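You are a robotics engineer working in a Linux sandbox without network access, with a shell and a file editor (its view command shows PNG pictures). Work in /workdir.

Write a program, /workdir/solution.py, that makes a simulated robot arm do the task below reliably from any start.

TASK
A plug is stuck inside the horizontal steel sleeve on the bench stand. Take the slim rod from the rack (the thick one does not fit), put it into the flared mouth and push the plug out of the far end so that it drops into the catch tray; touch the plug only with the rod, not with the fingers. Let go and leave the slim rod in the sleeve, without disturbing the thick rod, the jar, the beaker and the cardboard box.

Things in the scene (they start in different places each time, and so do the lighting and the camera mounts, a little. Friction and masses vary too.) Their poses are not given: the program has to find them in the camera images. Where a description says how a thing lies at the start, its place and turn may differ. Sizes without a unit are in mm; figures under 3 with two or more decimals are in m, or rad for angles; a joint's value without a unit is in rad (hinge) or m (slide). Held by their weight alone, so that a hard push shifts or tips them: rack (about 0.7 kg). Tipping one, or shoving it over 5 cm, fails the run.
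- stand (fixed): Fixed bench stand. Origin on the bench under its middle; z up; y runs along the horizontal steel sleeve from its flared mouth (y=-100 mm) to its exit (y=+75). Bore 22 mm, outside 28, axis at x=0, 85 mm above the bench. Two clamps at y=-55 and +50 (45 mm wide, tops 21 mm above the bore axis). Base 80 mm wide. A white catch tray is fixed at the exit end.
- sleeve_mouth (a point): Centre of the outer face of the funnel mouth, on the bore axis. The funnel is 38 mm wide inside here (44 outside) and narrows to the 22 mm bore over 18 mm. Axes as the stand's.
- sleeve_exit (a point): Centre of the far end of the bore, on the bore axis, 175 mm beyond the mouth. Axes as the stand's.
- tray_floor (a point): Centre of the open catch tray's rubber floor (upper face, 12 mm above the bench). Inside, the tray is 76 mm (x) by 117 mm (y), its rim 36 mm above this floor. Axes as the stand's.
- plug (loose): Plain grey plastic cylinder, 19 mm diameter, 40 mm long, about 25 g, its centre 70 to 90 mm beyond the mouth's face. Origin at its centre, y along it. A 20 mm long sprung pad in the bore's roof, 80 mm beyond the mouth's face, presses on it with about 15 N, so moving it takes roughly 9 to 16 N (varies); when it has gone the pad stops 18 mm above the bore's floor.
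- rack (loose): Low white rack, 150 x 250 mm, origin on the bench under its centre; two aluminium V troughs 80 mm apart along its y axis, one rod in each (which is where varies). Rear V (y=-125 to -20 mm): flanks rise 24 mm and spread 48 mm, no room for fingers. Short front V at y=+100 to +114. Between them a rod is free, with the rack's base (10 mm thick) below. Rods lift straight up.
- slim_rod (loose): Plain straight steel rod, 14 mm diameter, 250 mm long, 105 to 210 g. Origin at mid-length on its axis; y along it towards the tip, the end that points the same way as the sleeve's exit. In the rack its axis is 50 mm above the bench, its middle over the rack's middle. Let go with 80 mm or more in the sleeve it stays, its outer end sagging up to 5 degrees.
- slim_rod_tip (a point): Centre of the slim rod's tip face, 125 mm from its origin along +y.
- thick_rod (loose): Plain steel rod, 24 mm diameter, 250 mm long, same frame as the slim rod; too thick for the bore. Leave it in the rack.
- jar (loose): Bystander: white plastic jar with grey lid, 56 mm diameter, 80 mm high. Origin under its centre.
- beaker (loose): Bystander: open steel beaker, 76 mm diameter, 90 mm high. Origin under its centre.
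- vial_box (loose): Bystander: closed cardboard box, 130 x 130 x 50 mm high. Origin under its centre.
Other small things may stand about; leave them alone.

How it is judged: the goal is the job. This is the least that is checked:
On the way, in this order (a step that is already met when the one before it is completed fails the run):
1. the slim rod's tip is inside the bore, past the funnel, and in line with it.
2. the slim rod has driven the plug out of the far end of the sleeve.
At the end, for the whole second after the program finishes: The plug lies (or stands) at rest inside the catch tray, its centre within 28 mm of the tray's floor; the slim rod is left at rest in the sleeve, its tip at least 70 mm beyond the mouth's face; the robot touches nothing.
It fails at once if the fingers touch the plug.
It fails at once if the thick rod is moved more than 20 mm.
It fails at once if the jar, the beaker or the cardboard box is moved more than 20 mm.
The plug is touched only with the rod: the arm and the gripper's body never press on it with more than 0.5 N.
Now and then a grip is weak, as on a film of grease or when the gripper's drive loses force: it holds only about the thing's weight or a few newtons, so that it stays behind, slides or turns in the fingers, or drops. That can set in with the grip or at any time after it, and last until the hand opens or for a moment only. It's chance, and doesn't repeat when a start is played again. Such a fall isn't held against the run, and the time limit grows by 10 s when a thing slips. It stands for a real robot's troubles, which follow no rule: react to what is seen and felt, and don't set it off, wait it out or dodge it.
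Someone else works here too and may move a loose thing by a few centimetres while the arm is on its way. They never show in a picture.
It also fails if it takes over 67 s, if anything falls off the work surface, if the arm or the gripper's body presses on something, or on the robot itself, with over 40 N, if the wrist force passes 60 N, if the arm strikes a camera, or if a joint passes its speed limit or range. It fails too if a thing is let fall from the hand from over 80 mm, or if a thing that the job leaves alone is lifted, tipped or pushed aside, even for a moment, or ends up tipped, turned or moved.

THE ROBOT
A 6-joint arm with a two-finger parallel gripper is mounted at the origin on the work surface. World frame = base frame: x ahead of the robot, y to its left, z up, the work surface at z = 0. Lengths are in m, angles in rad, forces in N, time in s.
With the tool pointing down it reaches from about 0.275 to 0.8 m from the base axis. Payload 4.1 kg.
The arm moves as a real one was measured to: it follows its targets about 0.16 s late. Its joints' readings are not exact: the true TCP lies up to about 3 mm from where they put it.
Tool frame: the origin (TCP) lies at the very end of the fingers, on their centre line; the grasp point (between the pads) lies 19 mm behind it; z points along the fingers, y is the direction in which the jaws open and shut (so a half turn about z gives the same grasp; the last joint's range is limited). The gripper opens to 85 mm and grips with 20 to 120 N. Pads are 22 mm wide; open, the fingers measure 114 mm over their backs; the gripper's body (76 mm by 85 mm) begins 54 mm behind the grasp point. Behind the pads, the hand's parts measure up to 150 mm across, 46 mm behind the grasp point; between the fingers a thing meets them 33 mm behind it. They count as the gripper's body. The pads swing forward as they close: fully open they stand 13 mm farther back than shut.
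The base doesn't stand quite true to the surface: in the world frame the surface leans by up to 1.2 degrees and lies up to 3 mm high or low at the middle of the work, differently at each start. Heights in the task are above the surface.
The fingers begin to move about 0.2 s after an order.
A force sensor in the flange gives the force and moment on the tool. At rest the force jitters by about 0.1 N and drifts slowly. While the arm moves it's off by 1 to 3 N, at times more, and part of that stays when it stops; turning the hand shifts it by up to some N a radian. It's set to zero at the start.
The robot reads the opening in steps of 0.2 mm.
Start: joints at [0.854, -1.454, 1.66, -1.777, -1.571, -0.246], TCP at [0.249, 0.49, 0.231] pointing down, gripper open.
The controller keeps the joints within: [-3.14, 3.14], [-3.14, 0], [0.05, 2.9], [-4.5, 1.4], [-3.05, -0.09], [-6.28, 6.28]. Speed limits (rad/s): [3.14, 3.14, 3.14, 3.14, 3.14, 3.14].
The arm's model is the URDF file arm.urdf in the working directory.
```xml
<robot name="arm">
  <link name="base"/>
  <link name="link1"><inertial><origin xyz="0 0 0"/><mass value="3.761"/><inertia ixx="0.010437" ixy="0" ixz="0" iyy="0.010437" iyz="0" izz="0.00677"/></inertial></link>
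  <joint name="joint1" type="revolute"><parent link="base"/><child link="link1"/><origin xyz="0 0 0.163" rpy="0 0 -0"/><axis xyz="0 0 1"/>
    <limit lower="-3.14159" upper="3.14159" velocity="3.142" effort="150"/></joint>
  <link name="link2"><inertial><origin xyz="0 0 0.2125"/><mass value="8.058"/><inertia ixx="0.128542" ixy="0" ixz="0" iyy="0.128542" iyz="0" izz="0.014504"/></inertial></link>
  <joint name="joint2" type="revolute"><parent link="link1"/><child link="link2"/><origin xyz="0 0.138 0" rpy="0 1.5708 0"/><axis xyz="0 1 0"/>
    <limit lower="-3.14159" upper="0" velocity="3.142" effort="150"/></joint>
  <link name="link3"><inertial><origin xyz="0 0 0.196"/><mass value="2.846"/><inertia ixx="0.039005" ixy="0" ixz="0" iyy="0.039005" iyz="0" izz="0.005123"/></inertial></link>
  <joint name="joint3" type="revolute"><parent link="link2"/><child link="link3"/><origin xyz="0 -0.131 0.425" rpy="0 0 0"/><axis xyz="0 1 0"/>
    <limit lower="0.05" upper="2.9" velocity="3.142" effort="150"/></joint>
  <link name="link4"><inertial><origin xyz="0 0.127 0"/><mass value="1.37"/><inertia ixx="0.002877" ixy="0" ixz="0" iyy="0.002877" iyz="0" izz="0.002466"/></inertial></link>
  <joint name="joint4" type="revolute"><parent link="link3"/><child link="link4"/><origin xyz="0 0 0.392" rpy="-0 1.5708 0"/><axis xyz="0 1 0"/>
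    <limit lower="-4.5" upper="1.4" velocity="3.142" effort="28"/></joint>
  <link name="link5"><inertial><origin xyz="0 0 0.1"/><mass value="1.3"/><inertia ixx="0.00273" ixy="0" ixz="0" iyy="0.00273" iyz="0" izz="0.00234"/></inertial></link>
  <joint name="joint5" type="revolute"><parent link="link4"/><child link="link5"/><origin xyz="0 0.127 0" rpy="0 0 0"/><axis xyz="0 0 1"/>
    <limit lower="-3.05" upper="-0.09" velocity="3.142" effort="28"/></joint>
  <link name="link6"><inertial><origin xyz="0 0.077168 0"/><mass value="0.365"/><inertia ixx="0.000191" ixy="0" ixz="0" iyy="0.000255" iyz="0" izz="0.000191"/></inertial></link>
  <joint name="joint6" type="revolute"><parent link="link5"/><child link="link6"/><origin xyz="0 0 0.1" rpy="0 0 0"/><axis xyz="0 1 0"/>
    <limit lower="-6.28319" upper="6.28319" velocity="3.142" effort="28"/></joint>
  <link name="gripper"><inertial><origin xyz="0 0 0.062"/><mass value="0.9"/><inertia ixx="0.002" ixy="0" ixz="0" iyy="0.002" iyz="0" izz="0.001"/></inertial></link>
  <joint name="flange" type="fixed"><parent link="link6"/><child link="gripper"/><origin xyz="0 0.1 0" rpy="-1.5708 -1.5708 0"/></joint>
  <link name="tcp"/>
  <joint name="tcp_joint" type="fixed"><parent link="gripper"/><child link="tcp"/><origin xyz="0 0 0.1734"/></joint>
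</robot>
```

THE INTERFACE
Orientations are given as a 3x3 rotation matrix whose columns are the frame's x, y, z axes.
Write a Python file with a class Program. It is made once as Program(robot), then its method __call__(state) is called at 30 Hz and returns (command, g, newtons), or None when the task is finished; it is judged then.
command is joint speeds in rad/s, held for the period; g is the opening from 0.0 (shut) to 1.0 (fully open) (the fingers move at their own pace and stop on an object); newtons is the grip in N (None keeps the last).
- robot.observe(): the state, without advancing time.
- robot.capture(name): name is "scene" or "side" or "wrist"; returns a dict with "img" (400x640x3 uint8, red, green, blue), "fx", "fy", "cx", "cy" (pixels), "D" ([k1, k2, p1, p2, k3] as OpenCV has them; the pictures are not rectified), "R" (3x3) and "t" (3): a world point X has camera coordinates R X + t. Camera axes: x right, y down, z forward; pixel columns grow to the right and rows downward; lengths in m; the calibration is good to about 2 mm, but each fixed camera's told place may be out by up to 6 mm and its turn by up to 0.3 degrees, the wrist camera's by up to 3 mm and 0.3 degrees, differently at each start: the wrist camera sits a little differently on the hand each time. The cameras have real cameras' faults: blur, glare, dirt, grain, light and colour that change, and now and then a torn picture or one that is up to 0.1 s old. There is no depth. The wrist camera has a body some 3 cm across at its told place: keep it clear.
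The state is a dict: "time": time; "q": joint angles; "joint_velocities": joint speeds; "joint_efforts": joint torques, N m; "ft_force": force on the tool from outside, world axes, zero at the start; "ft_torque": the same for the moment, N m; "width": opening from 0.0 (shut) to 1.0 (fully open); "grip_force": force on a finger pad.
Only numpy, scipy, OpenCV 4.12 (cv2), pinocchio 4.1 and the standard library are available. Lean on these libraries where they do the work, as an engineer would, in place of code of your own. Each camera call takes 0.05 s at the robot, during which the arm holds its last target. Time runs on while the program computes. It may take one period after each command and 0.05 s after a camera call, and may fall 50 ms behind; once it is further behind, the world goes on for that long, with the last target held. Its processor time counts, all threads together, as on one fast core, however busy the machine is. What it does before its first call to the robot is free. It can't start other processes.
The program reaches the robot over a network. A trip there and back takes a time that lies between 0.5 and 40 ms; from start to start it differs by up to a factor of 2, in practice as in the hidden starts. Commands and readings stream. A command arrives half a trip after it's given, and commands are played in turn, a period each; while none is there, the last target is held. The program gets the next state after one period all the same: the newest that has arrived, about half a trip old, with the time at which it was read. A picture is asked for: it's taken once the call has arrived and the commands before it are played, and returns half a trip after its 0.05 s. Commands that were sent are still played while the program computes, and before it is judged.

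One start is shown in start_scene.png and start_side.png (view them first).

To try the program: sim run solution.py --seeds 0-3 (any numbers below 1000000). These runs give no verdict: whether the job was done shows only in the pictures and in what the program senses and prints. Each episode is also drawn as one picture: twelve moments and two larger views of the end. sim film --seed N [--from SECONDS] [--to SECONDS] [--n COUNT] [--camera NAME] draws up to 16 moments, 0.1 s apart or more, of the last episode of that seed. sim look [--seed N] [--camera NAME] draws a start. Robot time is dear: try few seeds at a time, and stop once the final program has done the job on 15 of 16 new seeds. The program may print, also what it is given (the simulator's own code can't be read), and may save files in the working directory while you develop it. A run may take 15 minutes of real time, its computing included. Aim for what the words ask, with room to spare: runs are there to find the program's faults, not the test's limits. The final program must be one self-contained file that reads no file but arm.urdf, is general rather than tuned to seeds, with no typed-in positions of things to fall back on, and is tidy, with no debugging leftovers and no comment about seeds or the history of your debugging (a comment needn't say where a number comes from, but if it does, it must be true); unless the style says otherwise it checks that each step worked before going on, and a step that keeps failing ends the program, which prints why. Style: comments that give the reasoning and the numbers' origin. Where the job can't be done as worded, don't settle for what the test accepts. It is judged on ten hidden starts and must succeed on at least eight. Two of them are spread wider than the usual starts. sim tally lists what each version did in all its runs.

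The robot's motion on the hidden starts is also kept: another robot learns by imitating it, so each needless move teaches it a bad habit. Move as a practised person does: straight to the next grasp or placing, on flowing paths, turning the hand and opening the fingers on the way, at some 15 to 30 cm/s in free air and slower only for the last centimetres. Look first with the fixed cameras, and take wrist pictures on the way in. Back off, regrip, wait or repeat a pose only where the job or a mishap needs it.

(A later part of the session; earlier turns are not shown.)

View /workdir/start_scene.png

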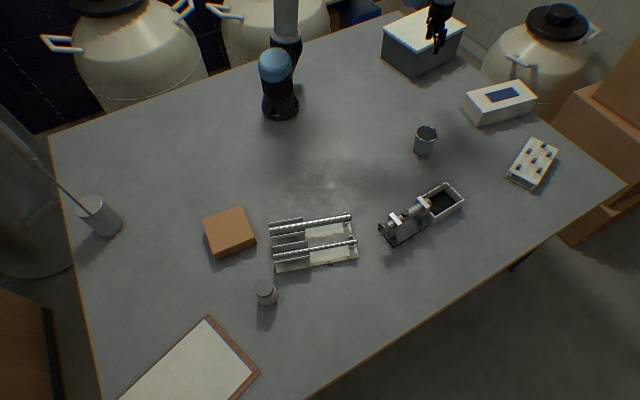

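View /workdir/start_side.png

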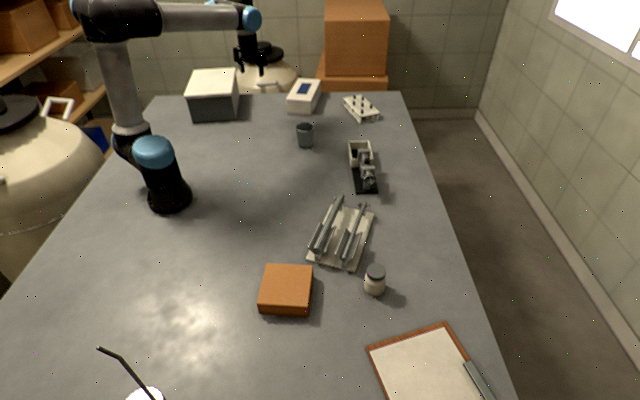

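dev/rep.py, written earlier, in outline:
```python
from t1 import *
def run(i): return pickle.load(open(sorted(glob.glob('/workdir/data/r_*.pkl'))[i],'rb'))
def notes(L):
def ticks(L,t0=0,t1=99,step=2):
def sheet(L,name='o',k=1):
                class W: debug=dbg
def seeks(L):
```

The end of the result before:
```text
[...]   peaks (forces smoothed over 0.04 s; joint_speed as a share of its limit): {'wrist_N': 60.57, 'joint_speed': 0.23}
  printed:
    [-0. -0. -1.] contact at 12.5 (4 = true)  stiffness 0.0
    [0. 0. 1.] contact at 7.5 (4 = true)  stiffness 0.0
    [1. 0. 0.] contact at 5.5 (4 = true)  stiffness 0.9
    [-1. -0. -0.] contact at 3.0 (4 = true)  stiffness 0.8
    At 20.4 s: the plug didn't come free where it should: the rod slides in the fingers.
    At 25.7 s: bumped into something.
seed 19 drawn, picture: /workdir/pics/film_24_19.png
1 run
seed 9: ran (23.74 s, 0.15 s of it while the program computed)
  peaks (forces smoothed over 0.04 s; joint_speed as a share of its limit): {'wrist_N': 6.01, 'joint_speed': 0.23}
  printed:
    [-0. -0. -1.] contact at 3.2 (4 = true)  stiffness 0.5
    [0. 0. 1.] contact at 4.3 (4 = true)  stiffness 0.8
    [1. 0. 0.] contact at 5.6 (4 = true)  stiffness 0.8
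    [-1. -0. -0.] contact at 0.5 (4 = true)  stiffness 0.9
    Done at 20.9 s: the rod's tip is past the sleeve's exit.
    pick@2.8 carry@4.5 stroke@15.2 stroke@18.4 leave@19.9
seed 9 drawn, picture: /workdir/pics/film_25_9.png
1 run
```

```bash
cd /workdir/dev; ls ../data | grep r_; sim film --seed 19 --from 4 --to 25.6 --n 16 --camera wrist;  python3 -c "
from rep import *
L=run(-2);notes(L);seeks(L);ticks(L,3.2,4.6,3);ticks(L,14.9,20,3);sheet(L)
L=run(-1);notes(L);seeks(L);trays([-2,-1])"
```

View /workdir/pics/o.png

```text
r_1799218009690293626.pkl
r_1799218974109908722.pkl
r_1799219220284209698.pkl
picture: /workdir/dev/pics/part_0_19.png
0 0.00 pads 36 36 bench [0. 0. 0.] stand [0. 0. 0.] rack [0. 0. 0.] cam [-1.4 -1.1 -0. ]
3 1.80 rack 65 68 bench [4.4 0.4 0.9] stand [70. -4. -7.] rack [-118.3   56.1   17.6] cam [-1.4 -1.   0.1]
3 1.92 rack 39 69 bench [-0.5  0.5  0.6] stand [70. -4. -7.] rack [-118.    54.7   17.9] cam [-1.5 -1.2 -0.1]
4 2.25 stand 53 58 bench [5.1 0.5 1.3] stand [65.6 -6.4 -9.4] rack [-118.3   56.7   17.7] cam [-1.6 -1.1  0.2]
4 2.25 rack 83 94 bench [2.4 0.6 0.8] stand [66.4 -6.2 -9.5] rack [-117.2   54.7   17.7] cam [-1.5 -1.  -0. ]
4 2.38 rack 38 115 bench [4.9 0.9 1.2] stand [66.  -6.1 -9.2] rack [-91.1  62.5  18. ] cam [-1.8 -1.2  0.2]
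5 2.67 stand 31 50 bench [2.4 0.5 0.8] stand [66.2 -6.  -9.5] rack [-117.2   54.6   17.8] cam [-1.5 -0.9 -0. ]
5 2.67 rack 98 121 bench [1.5 0.7 0.8] stand [66.9 -5.7 -9.4] rack [-116.3   53.9   17.8] cam [-1.8 -1.  -0.1]
6 3.12 rack 89 103 bench [1.1 0.7 0.7] stand [67.1 -5.9 -9.4] rack [-116.3   53.1   17.9] cam [-1.8 -1.  -0. ]
7 3.58 rack 51 60 bench [0.9 0.6 0.7] stand [67.1 -5.9 -9.5] rack [-116.4   52.9   17.9] cam [-1.8 -0.9 -0. ]
7 3.69 rack 51 76 bench [0.8 0.7 0.7] stand [67.2 -5.8 -9.4] rack [-111.3   37.2   17.9] cam [-1.8 -0.9 -0.1]
11 16.88 stand 21 32 bench [1.1 0.6 0.6] stand [67.5 -5.3 -9.4] rack [-116.2   52.8   17.9] cam [-1.9 -0.9 -0. ]
13 20.66 stand 115 134 bench [1.2 0.7 0.6] stand [67.6 -5.1 -9.3] rack [-116.1   53.    18. ] cam [-2.  -0.8 -0.1]
14 20.66 stand 73 144 bench [1.1 0.6 0.5] stand [67.6 -5.2 -9.3] rack [-116.1   52.9   18. ] cam [-2.  -0.9  0. ]
16 21.89 stand 116 134 bench [1.2 0.7 0.6] stand [67.6 -5.1 -9.3] rack [-116.1   53.    18. ] cam [-2.  -0.8 -0.1]
17 21.89 stand 101 144 bench [1.1 0.6 0.6] stand [67.5 -5.2 -9.2] rack [-116.2   52.9   18. ] cam [-2.  -0.8 -0. ]
15 21.89 rack 40 46 bench [1.  0.5 0.7] stand [67.2 -5.6 -9.3] rack [-116.    52.4   18.1] cam [-1.9 -0.6  0.1]
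15 22.11 rack 28 48 bench [1.  0.6 0.6] stand [67.4 -5.3 -9.4] rack [-136.2   46.1   18.2] cam [-1.8 -0.8 -0. ]
22 27.48 stand 113 134 bench [1.1 0.7 0.6] stand [67.3 -5.4 -9.2] rack [-115.9   52.6   18.1] cam [-2.1 -0.4 -0. ]
23 27.48 stand 71 144 bench [1.  0.6 0.6] stand [67.3 -5.5 -9.2] rack [-115.9   52.4   18.1] cam [-2.  -0.5  0.1]
4.72 1 (0.6, 0, 12, 0, 45) 4.9 (4.7) [ 0.1  0.   0.8 -0.  -2.2] [474.1  59.1  99.4  17.5  -1.5]
5.34 1 (0.6, 0, 12, 0, 45) 4.3 (4.0) [ 0.1  0.  -0.2 -0.  -1.7] [495.2 -61.5 108.4   7.   -1.9]
5.96 1 (0.6, 0, 12, 0, 45) 4.5 (4.0) [-0.3 -0.   2.6 -0.   0. ] [ 519.  -200.8  109.2   -5.2   -1.1]
20.66 3 (2, 5, 0, 2, 0) 8.1 (3.5) [ 2.  -3.7  0.   0.4  0. ] [614.2 -52.7  81.   -9.    0.5]
20.66 3 (3, 0, 0, 5, 0) 15.4 (7.6) [2.6 0.  0.  0.4 0. ] [ 603.6 -119.9   78.6   -9.1    3.6]
20.66 3 (3, 0, 0, 5, 0) 15.9 (8.2) [2.8 0.  0.  0.  0. ] [ 606.3 -105.2   79.6   -9.4    3.6]
20.66 3 (3, 0, 0, 5, 0) 13.2 (7.3) [ 2.7  0.   0.  -0.   0. ] [608.6 -90.4  80.5  -9.5   3.6]
20.66 3 (3, 0, 0, 5, 0) 11.8 (4.9) [ 2.8 -0.   0.  -0.3  0. ] [611.2 -75.8  80.8  -9.7   0.4]
20.66 3 (3, 0, 0, 5, 0) 8.7 (4.4) [ 1.4 -0.  -0.   0.6  0. ] [612.3 -60.8  80.9  -8.8   0.5]
20.66 3 (3, 0, 0, 5, 0) 7.5 (3.0) [ 2.8 -0.  -0.  -0.   0. ] [616.1 -46.2  81.   -9.4   0.4]
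20.66 3 (1, 15, 1, 1, 1) 16.5 (15.9) [ 0.2 -4.1  0.6 -0.1  0.6] [ 605.7 -109.3   79.9   -9.5    4.2]
22.11 3 (0.5, 50, 0, 0, 0) 2.0 (-1.0) [ -0.4 -37.8   0.    0.    0. ] [483.9  28.2  52.1  18.1   0.7]
22.11 3 (3, 0, 0, 5, 0) 6.7 (4.5) [4.7 0.2 0.  4.  0. ] [ 594.3 -179.1   52.4   -5.3   16.9]
22.11 3 (3, 0, 0, 5, 0) 7.4 (6.6) [4.7 0.  0.  1.3 0. ] [ 596.3 -167.6   64.6   -8.2   11.2]
22.11 3 (3, 0, 0, 5, 0) 9.3 (7.3) [3.1 0.  0.  0.6 0. ] [ 597.  -154.5   75.3   -8.7    4.4]
22.11 3 (3, 0, 0, 5, 0) 10.6 (8.8) [3.8 0.  0.  1.2 0. ] [ 600.1 -139.9   77.2   -8.2    3.6]
22.11 3 (3, 0, 0, 5, 0) 11.9 (8.8) [ 3.6  0.  -0.   0.9  0. ] [ 602.3 -125.1   78.2   -8.4    3.6]
22.11 3 (3, 0, 0, 5, 0) 11.3 (9.5) [3.2 0.  0.  1.2 0. ] [ 604.4 -110.2   79.1   -8.2    3.6]
22.11 3 (3, 0, 0, 5, 0) 11.0 (8.2) [2.9 0.  0.  1.1 0. ] [606.5 -95.4  80.1  -8.2   3.6]
22.11 3 (3, 0, 0, 5, 0) 9.5 (6.3) [ 2.7 -0.   0.   1.4  0. ] [608.7 -80.8  80.6  -7.9   0.4]
22.11 3 (3, 0, 0, 5, 0) 8.5 (5.5) [ 2.5 -0.   0.   1.2  0. ] [610.9 -65.9  80.7  -8.1   0.4]
22.11 3 (3, 0, 0, 5, 0) 7.0 (4.2) [ 2.  -0.   0.   1.4  0. ] [612.8 -51.   80.8  -7.9   0.4]
22.11 3 (3, 0, 0, 5, 0) 6.1 (2.4) [ 0.8 -0.   0.   2.   0. ] [614.1 -36.1  81.   -7.3   0.5]
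22.11 3 (3, 0, 0, 5, 0) 4.5 (1.4) [-3.4 -0.2  0.   4.   0. ] [612.4 -20.7  81.1  -5.3   0.5]
22.11 3 (3, 0, 0, 5, 0) 4.2 (-0.2) [-2.3 -0.2  0.   3.5  0. ] [615.9  -6.1  81.2  -5.8   0.5]
22.11 3 (1, 15, 1, 1, 1) 14.9 (11.9) [ 0.6  9.8  1.2 -0.8 -0.8] [ 604.4 -115.5   80.    -9.2    2.8]
22.11 3 (3, 40, 4, 1.5, 2) 16.0 (12.9) [ 0.4 33.5  2.3 -0.5  1.7] [379.2  53.9  42.2  16.8   1.4]
22.11 3 (3, 40, 4, 1.5, 2) 15.6 (13.0) [-0.7 -1.  -2.9 -0.1 -0.8] [ 603.8 -119.7   91.5   -9.5    4.1]
22.11 3 (3, 40, 4, 1.5, 2) 14.0 (11.7) [ -1.  -10.3  -0.4   0.7  -1.8] [415.4  35.3  38.1  20.4  -4.7]
22.11 3 (3, 40, 4, 1.5, 2) 11.6 (9.3) [ -0.6 -11.7  -3.3   0.1   1.8] [493.8 -60.6   4.8 -72.    1.4]
22.11 3 (3, 40, 4, 1.5, 2) 13.4 (8.0) [-1.8 24.9 -4.5 -1.3 -1.4] [ 593.8 -176.3   81.5   -7.2  -14.9]
22.11 3 (3, 40, 4, 1.5, 2) 14.1 (11.7) [  0.2 -15.9  -1.7  -0.2  -0.8] [430.8 -16.1  54.8  19.   -4.8]
22.11 1 (2, 0, 0, 1, 0) 8.0 (7.2) [ 0.5  0.   0.  -0.3  0. ] [ 604.9 -115.6   80.    -9.5    2.8]
23.63 1 (12, 0, 0, 3, 0) 8.1 (7.6) [ 0.3  0.   0.  -0.1  0. ] [ 604.7 -115.6   80.    -9.3    2.8]
24.08 1 (12, 0, 0, 3, 0) 7.3 (6.3) [ 0.5  0.   0.  -0.3  0. ] [ 604.8 -115.6   80.    -9.5    2.8]
24.53 1 (12, 0, 0, 3, 0) 7.5 (7.4) [0.1 0.  0.  0.  0. ] [ 604.9 -115.6   80.    -9.5    2.8]
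27.48 3 (2, 5, 0, 2, 0) 6.6 (3.6) [1.7 0.4 0.  0.8 0. ] [613.7 -48.5  80.9  -8.5   0.4]
27.48 3 (3, 0, 0, 5, 0) 3.2 (1.3) [2.9 0.  0.  1.  0. ] [ 603.2 -120.2   78.5   -8.3    3.6]
27.48 3 (3, 0, 0, 5, 0) 4.1 (1.2) [2.9 0.  0.  0.8 0. ] [ 605.6 -105.4   79.4   -8.5    3.6]
27.48 3 (3, 0, 0, 5, 0) 4.3 (2.3) [2.9 0.  0.  0.5 0. ] [608.1 -90.6  80.4  -8.8   3.6]
27.48 3 (3, 0, 0, 5, 0) 5.7 (3.0) [ 2.3 -0.   0.   0.7  0. ] [609.8 -75.9  80.6  -8.6   0.4]
27.48 3 (3, 0, 0, 5, 0) 6.1 (3.4) [ 1.4 -0.   0.   1.1  0. ] [611.4 -60.9  80.8  -8.2   0.4]
27.48 3 (3, 0, 0, 5, 0) 6.5 (3.8) [ 1.9 -0.   0.   0.7  0. ] [614.3 -46.2  80.9  -8.6   0.4]
27.48 3 (1, 15, 1, 1, 1) 6.9 (6.5) [ 0.3  2.6  0.4 -0.2 -0.5] [615.  -43.7  81.3  -8.8  -0.1]
3.24 give [0. 0.] [-154.3   46.5   85.3] [-212.3  257.7   50. ] F [-4.  -1.9  0.5] M [-6.9 14.5  0.7] w 35.9 g 0
3.34 give [0. 0.] [-154.    45.9   75.6] [-212.3  257.7   50. ] F [-4.2 -2.4 -0.1] M [-6.9 13.3  0.6] w 35.9 g 0
3.44 give [0. 0.] [-153.9   45.7   65.2] [-212.3  257.7   50. ] F [-4.9 -1.6  1. ] M [-7.1 15.2 -0.2] w 35.9 g 0
3.54 give [0. 0.] [-153.9   45.4   54.6] [-212.3  257.7   50. ] F [-4.  -1.5 -1.4] M [-6.6 13.6  0.3] w 35.9 g 0
3.69 give [0. 0.] [-154.2   44.9   42.4] [-212.5  257.3   50. ] F [-4.6 -1.9 -0.2] M [-5.8 14.1  0. ] w 35.9 g 0
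3.79 give [0. 0.] [-154.1   44.7   38.4] [-212.5  257.3   50. ] F [-4.3 -2.   0. ] M [-6.8 14.3  0.1] w 35.9 g 0
3.89 give [0. 0.] [-154.2   44.7   36.3] [-212.5  257.3   50. ] F [-4.3 -1.6 -0.2] M [-7.1 13.   1.3] w 35.9 g 0
3.99 give [0. 0.] [-154.2   44.6   35.5] [-212.5  257.3   50. ] F [-4.7 -1.1  0.3] M [-6.4 14.2  0.2] w 27.6 g 0
4.09 give [0. 0.] [-154.2   44.6   35.2] [-212.5  257.3   50. ] F [-8.4 -2.4  6.1] M [-32.5  98.9   1.3] w 13.0 g 22
4.19 give [0. 0.] [-154.2   44.5   35.3] [-212.5  257.3   50. ] F [-8.4 -1.7  5.9] M [-13.  106.4   1.8] w 12.5 g 40
4.29 give [0. 0.] [-154.3   44.5   35.9] [-212.6  257.3   50.6] F [-4.7 -1.3 -2.4] M [-5.8 12.4  0.3] w 12.5 g 39
4.39 give [0. 0.] [-154.4   44.4   40.3] [-212.7  257.2   55.1] F [-5.4 -1.1 -3.6] M [-6.6 13.2  0.1] w 12.5 g 39
4.49 give [0. 0.] [-154.4   44.5   50.3] [-212.6  257.3   65.1] F [-4.3 -0.7 -3.2] M [-6.8 12.1 -0.2] w 12.5 g 39
4.59 give [0. 0.] [-154.1   44.4   64.1] [-212.4  257.1   78.9] F [-4.  -1.2 -3.3] M [-2.1 15.   1.1] w 12.5 g 39
14.94 give [0. 0.] [  -0.2 -184.9   68.1] [-0.2 42.1 82.9] F [ 0.2 -0.5 -0.4] M [ 19.4 -50.7 -21.2] w 12.5 g 40
15.04 give [0.1 0. ] [   0.1 -184.8   68. ] [ 0.1 42.2 82.8] F [-0.3 -0.7 -0.6] M [  4.4 -45.5 -19.7] w 12.5 g 40
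15.14 give [0.1 0. ] [   0.2 -183.9   68. ] [ 0.2 43.  82.8] F [-0.8 -1.  -0.7] M [ -6.  -48.8 -21. ] w 12.5 g 40
15.24 give [0.1 0. ] [   0.3 -181.4   68. ] [ 0.3 45.5 82.8] F [ 0.6 -0.7 -0.8] M [ -6.3 -51.9 -21.1] w 12.5 g 40
15.34 give [0.2 0. ] [   0.3 -177.7   68. ] [ 0.3 49.3 82.8] F [-0.2 -1.4 -1.3] M [ -5.2 -54.5 -22.3] w 12.5 g 40
15.44 give [0.2 0. ] [   0.4 -173.4   68. ] [ 0.4 53.6 82.8] F [ 0.5 -1.3 -0.4] M [ -5.2 -54.4 -21.2] w 12.5 g 40
15.54 give [0.2 0. ] [   0.4 -168.9   68. ] [ 0.4 58.  82.8] F [ 0.2 -1.9 -0.6] M [ -6.6 -58.1 -20.2] w 12.5 g 40
15.64 give [0.3 0. ] [   0.5 -164.4   68. ] [ 0.5 62.5 82.8] F [ 2.  -1.3 -0.7] M [ -3.4 -63.8 -20.2] w 12.5 g 40
15.74 give [0.4 0. ] [   0.5 -160.    68.1] [ 0.6 67.  82.8] F [ 1.9 -0.7  0.1] M [ -5.6 -64.  -20.8] w 12.5 g 40
15.84 give [0.4 0. ] [   0.6 -155.9   68.2] [ 0.7 71.  82.8] F [ 0.5 -7.5 -0.4] M [-177.   -62.2  -18. ] w 12.5 g 40
15.94 give [0.5 0. ] [   0.7 -151.8   68.2] [ 0.8 75.2 82.8] F [ 0.6 -6.9 -0.5] M [-175.3  -63.4  -15.9] w 12.5 g 40
16.04 give [0.5 0. ] [   0.7 -147.2   68.2] [ 0.8 79.7 82.8] F [ 1.4 -8.2  0.3] M [-176.4  -66.6  -13.9] w 12.5 g 40
16.14 give [0.6 0. ] [   0.8 -142.8   68.2] [ 0.9 84.2 82.8] F [ 1.2 -7.5 -0.1] M [-177.1  -68.6  -12.5] w 12.5 g 40
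16.24 give [0.7 0. ] [   0.9 -138.3   68.3] [ 1.  88.7 82.9] F [ 1.6 -7.4  0.4] M [-160.6  -77.3  -13. ] w 12.5 g 40
16.34 give [0.7 0. ] [   1.  -133.1   68.2] [ 1.  93.8 82.9] F [ 1.3 -1.8  0.4] M [-12.5 -75.6 -16.6] w 12.5 g 40
16.44 give [0.8 0. ] [   1.  -128.5   68.2] [ 1.  98.4 82.9] F [ 0.4 -2.1 -0. ] M [-12.6 -74.6 -13.8] w 12.5 g 40
16.54 give [0.9 0. ] [   1.1 -124.1   68.1] [  1.1 102.8  82.9] F [ 0.9 -1.   0.2] M [-11.2 -73.6 -12.9] w 12.5 g 40
16.64 give [1. 0.] [   1.2 -120.4   68.2] [  1.2 106.5  82.9] F [ 0.5 -0.5  0.6] M [ -9.1 -67.9 -11. ] w 12.5 g 40
16.74 give [1. 0.] [   1.2 -118.3   68.2] [  1.  108.1  86. ] F [ 0.4 -0.8  0.5] M [ -9.8 -63.2  -9.4] w 12.5 g 40
16.84 give [1. 0.] [   1.3 -117.5   68.1] [  1.  108.1  86. ] F [ 0.8 -0.9  0.2] M [-12.3 -60.   -9.1] w 12.5 g 40
16.99 give [1. 0.] [   0.8 -117.8   67.6] [  1.  107.4  86. ] F [-1.9 -0.8 -0.3] M [-3.3  5.3  1.8] w 23.3 g 0
17.09 give [1. 0.] [   0.8 -118.1   67.5] [  1.  107.4  86. ] F [-1.8 -0.3  0.3] M [1.8 4.4 1.4] w 35.7 g 0
17.19 give [1. 0.] [   0.8 -121.    67.4] [  1.  107.4  86. ] F [-1.7  0.6 -0.4] M [9.1 5.1 0.3] w 35.9 g 0
17.29 give [1. 0.] [   0.9 -129.2   67. ] [  1.  107.4  86. ] F [-2.5  0.9 -0.2] M [8.9 4.1 0.9] w 35.9 g 0
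17.39 give [1. 0.] [   1.  -142.1   66.4] [  1.  107.4  86. ] F [-1.7  0.4 -0.4] M [-0.2  4.2 -0.6] w 35.9 g 0
17.49 give [1. 0.] [   1.1 -157.2   65.4] [  1.  107.4  86. ] F [-1.5  0.6 -1.2] M [-7.8  3.7  0.9] w 35.9 g 0
17.59 give [1. 0.] [   1.1 -172.    63.8] [  1.  107.4  86. ] F [-2.7  0.7 -0.9] M [-14.    7.3   1.4] w 35.9 g 0
17.69 give [1. 0.] [   1.1 -183.4   61.8] [  1.  107.4  86. ] F [-3.3 -0.   0. ] M [-17.7   7.6   0.7] w 35.9 g 0
17.79 give [1. 0.] [   1.  -189.4   60.5] [  1.  107.4  86. ] F [-2.3 -0.2  0.5] M [-14.1   7.2  -0.7] w 35.9 g 0
17.89 give [1. 0.] [   1.  -191.5   60. ] [  1.  107.4  86. ] F [-2.   1.2  0. ] M [-10.    5.    0.9] w 35.9 g 0
17.99 give [1. 0.] [   1.  -192.1   59.9] [  1.  107.4  86. ] F [-1.9  0.7  0.3] M [-8.9  5.5  0.5] w 27.6 g 0
18.09 give [1. 0.] [   1.  -192.3   59.9] [  1.  107.4  86. ] F [0.1 0.6 0.9] M [ -5.4 -51.3 -31.6] w 13.0 g 24
18.19 give [1. 0.] [   1.2 -192.4   60. ] [  1.2 107.4  86.1] F [-0.5  0.6  1.6] M [ -0.3 -29.3 -14.7] w 12.5 g 40
18.29 give [1.1 0. ] [   1.2 -192.2   60.3] [  1.3 107.6  86. ] F [ 1.  -1.2  0.6] M [-45.5 -54.7 -28.8] w 12.5 g 40
18.39 give [1.1 0. ] [   1.1 -191.    61.1] [  1.2 109.   85.5] F [-0.7 -1.   0.3] M [-29.8 -20.3 -12. ] w 13.4 g 9
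18.49 give [1.1 0. ] [   1.1 -187.8   63.1] [  1.2 112.5  84.5] F [-1.  -0.9 -0.4] M [-22.2 -17.2  -9.2] w 13.6 g 7
18.59 give [1.1 0. ] [   1.2 -183.2   65.5] [  1.2 117.4  83.6] F [-2.  -0.7  0.3] M [-21.  -18.8  -8. ] w 13.6 g 7
18.69 give [1.1 0. ] [   1.2 -177.6   67. ] [  1.3 123.3  83.1] F [-1.5 -0.9 -0.5] M [-20.6 -19.   -8.1] w 13.6 g 7
18.79 give [1.1 0. ] [   1.2 -171.1   67.5] [  1.3 129.8  82.9] F [-0.6 -0.8  0.5] M [-19.5 -24.2  -7.9] w 13.6 g 7
18.89 give [1.1 0. ] [   1.2 -164.3   67.7] [  1.3 136.6  82.8] F [ 0.1 -1.2  0.1] M [-21.3 -27.6  -8. ] w 13.6 g 7
18.99 give [1.1 0. ] [   1.3 -157.4   67.8] [  1.3 143.5  82.8] F [-0.6 -2.1 -0.7] M [-20.8 -29.5  -8.3] w 13.6 g 7
19.09 give [1.1 0. ] [   1.3 -150.4   67.8] [  1.3 150.5  82.8] F [-0.7 -1.9 -0.8] M [-21.  -33.2  -7.7] w 13.6 g 7
19.19 give [1.2 0. ] [   1.3 -143.4   67.8] [  1.4 157.5  82.8] F [-1.8 -0.9  0.1] M [-19.6 -33.1  -9.5] w 13.6 g 7
19.29 give [1.2 0. ] [   1.4 -136.4   67.9] [  1.4 164.5  82.8] F [-1.1 -1.5 -0.7] M [-21.3 -38.9  -8.7] w 13.6 g 7
19.39 give [1.3 0. ] [   1.6 -129.7   68. ] [  1.6 171.3  82.9] F [ 0.6 -2.2  0.8] M [-43.6 -69.1 -11.6] w 12.3 g 42
19.49 give [1.4 0. ] [   1.7 -123.7   68.2] [  1.8 177.3  83. ] F [ 1.8 -2.2  2.5] M [-44.9 -82.2 -12.9] w 12.3 g 42
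19.59 give [1.5 0. ] [   1.9 -119.7   68.3] [  1.9 181.2  83.1] F [ 1.8 -1.3  2.9] M [-45.  -87.5 -12.1] w 12.3 g 42
19.69 give [1.5 0. ] [   2.  -118.1   68.3] [  1.5 182.   81. ] F [ 1.5 -2.2  3.5] M [-47.9 -83.2 -12.6] w 12.3 g 42
19.79 give [1.5 0. ] [   2.1 -117.5   68.4] [  1.5 182.   81. ] F [ 1.1 -2.   3.7] M [-48.1 -81.9 -12.2] w 12.3 g 42
19.89 give [1.5 0. ] [   1.7 -117.2   68. ] [  1.5 182.   81. ] F [-2.4 -0.2  0. ] M [0.5 7.  0.8] w 20.6 g 0
19.99 give [1.5 0. ] [   1.5 -117.3   68.8] [  1.5 182.   81. ] F [-1.5  0.1 -0.1] M [1.5 4.9 0.2] w 35.0 g 0
0 0.00 pads 36 36 bench [0. 0. 0.] stand [0. 0. 0.] rack [0. 0. 0.] cam [-1.6  0.2  0.2]
3 1.64 stand 41 68 bench [-1.2 -0.1  1. ] stand [139.1  82.7   4.3] rack [-56.  -4. -18.] cam [-1.8  0.2  0.2]
4 2.09 stand 57 94 bench [-1.7 -0.5  0.9] stand [140.   82.3   3.9] rack [-56.  -4. -18.] cam [-1.9  0.3  0.1]
5 2.54 stand 57 73 bench [-0.4 -0.6  1.1] stand [141.5  81.2   4.1] rack [-56.  -4. -18.] cam [-2.3  0.1  0.3]
5 2.54 rack 83 97 bench [-2.1 -0.4  1. ] stand [141.7  81.1   4.1] rack [-52.4  -3.6 -17.6] cam [-2.   0.2  0.2]
5 2.66 rack 64 98 bench [-2.  -0.6  0.7] stand [142.   81.2   4.1] rack [-52.7  -3.  -17.7] cam [-2.2  0.2  0.1]
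5 2.69 rack 83 97 bench [-2.1 -0.4  0.9] stand [141.9  81.3   4.1] rack [-52.1  -3.1 -17.6] cam [-2.1  0.3  0.1]
6 2.99 rack 111 128 bench [-3.5 -0.2  0.8] stand [142.2  81.6   4.1] rack [-52.   -3.6 -17.5] cam [-2.   0.6  0. ]
6 3.11 rack 71 128 bench [-3.4 -0.2  0.8] stand [142.1  81.4   4.1] rack [-52.1  -4.2 -17.5] cam [-2.   0.6  0.1]
7 3.44 rack 108 112 bench [-3.7 -0.1  0.9] stand [142.1  81.5   4.1] rack [-52.2  -5.  -17.4] cam [-2.   0.6  0. ]
8 3.89 rack 60 67 bench [-3.9 -0.1  0.9] stand [142.1  81.4   4.1] rack [-52.4  -5.2 -17.4] cam [-1.9  0.6 -0. ]
8 4.02 rack 57 67 bench [-3.8 -0.1  0.9] stand [142.1  81.4   4.1] rack [-52.6  -6.1 -17.2] cam [-1.9  0.8  0. ]
11 17.22 stand 31 32 bench [-4.2 -0.   0.9] stand [143.4  82.3   4.4] rack [-52.1  -5.  -17.3] cam [-2.3  0.5 -0.1]
13 20.93 stand 113 132 bench [-4.  -0.1  0.8] stand [143.4  82.3   4.5] rack [-52.1  -5.1 -17.2] cam [-2.4  0.5 -0.2]
14 20.93 stand 86 124 bench [-4.1 -0.1  0.9] stand [143.4  82.2   4.5] rack [-52.1  -5.1 -17.2] cam [-2.3  0.4 -0.1]
5.15 1 (0.6, 0, 12, 0, 45) 4.6 (4.1) [-0.3 -0.   2.9  0.   0. ] [539.  -19.2  91.8 -17.1  -0.4]
5.77 1 (0.6, 0, 12, 0, 45) 4.3 (4.3) [ 0.1  0.   0.3  0.  -0.7] [ 611.3 -110.4  103.4   -4.7   -2.1]
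20.93 3 (2, 5, 0, 2, 0) 8.1 (7.5) [-0.8 -4.9  0.   0.5  0. ] [697.6  34.1  74.6   4.9   0. ]
20.93 3 (3, 0, 0, 5, 0) 5.9 (5.6) [ 0.3  0.   0.  -0.1  0. ] [703.7 -32.1  72.8   4.3   3.2]
20.93 3 (3, 0, 0, 5, 0) 6.8 (6.3) [-0.1  0.  -0.   0.4  0. ] [702.1 -17.2  73.6   4.7   3.2]
20.93 3 (3, 0, 0, 5, 0) 6.0 (5.6) [-0.3  0.   0.   0.6  0. ] [700.8  -2.2  74.4   5.    3.2]
20.93 3 (3, 0, 0, 5, 0) 7.2 (7.2) [-0.5 -0.   0.   0.4  0. ] [699.5  12.5  74.6   4.8   0. ]
20.93 3 (3, 0, 0, 5, 0) 7.3 (7.3) [-0. -0.  0. -0.  0.] [698.8  27.5  74.6   4.4   0. ]
20.93 3 (3, 0, 0, 5, 0) 7.7 (7.6) [-1.1 -0.   0.   0.7  0. ] [696.6  42.4  74.6   5.1   0. ]
20.93 3 (1, 15, 1, 1, 1) 8.4 (7.7) [ 0.  -8.1  0.4 -0.2 -0.9] [697.3  34.3  75.    5.   -0.9]
```

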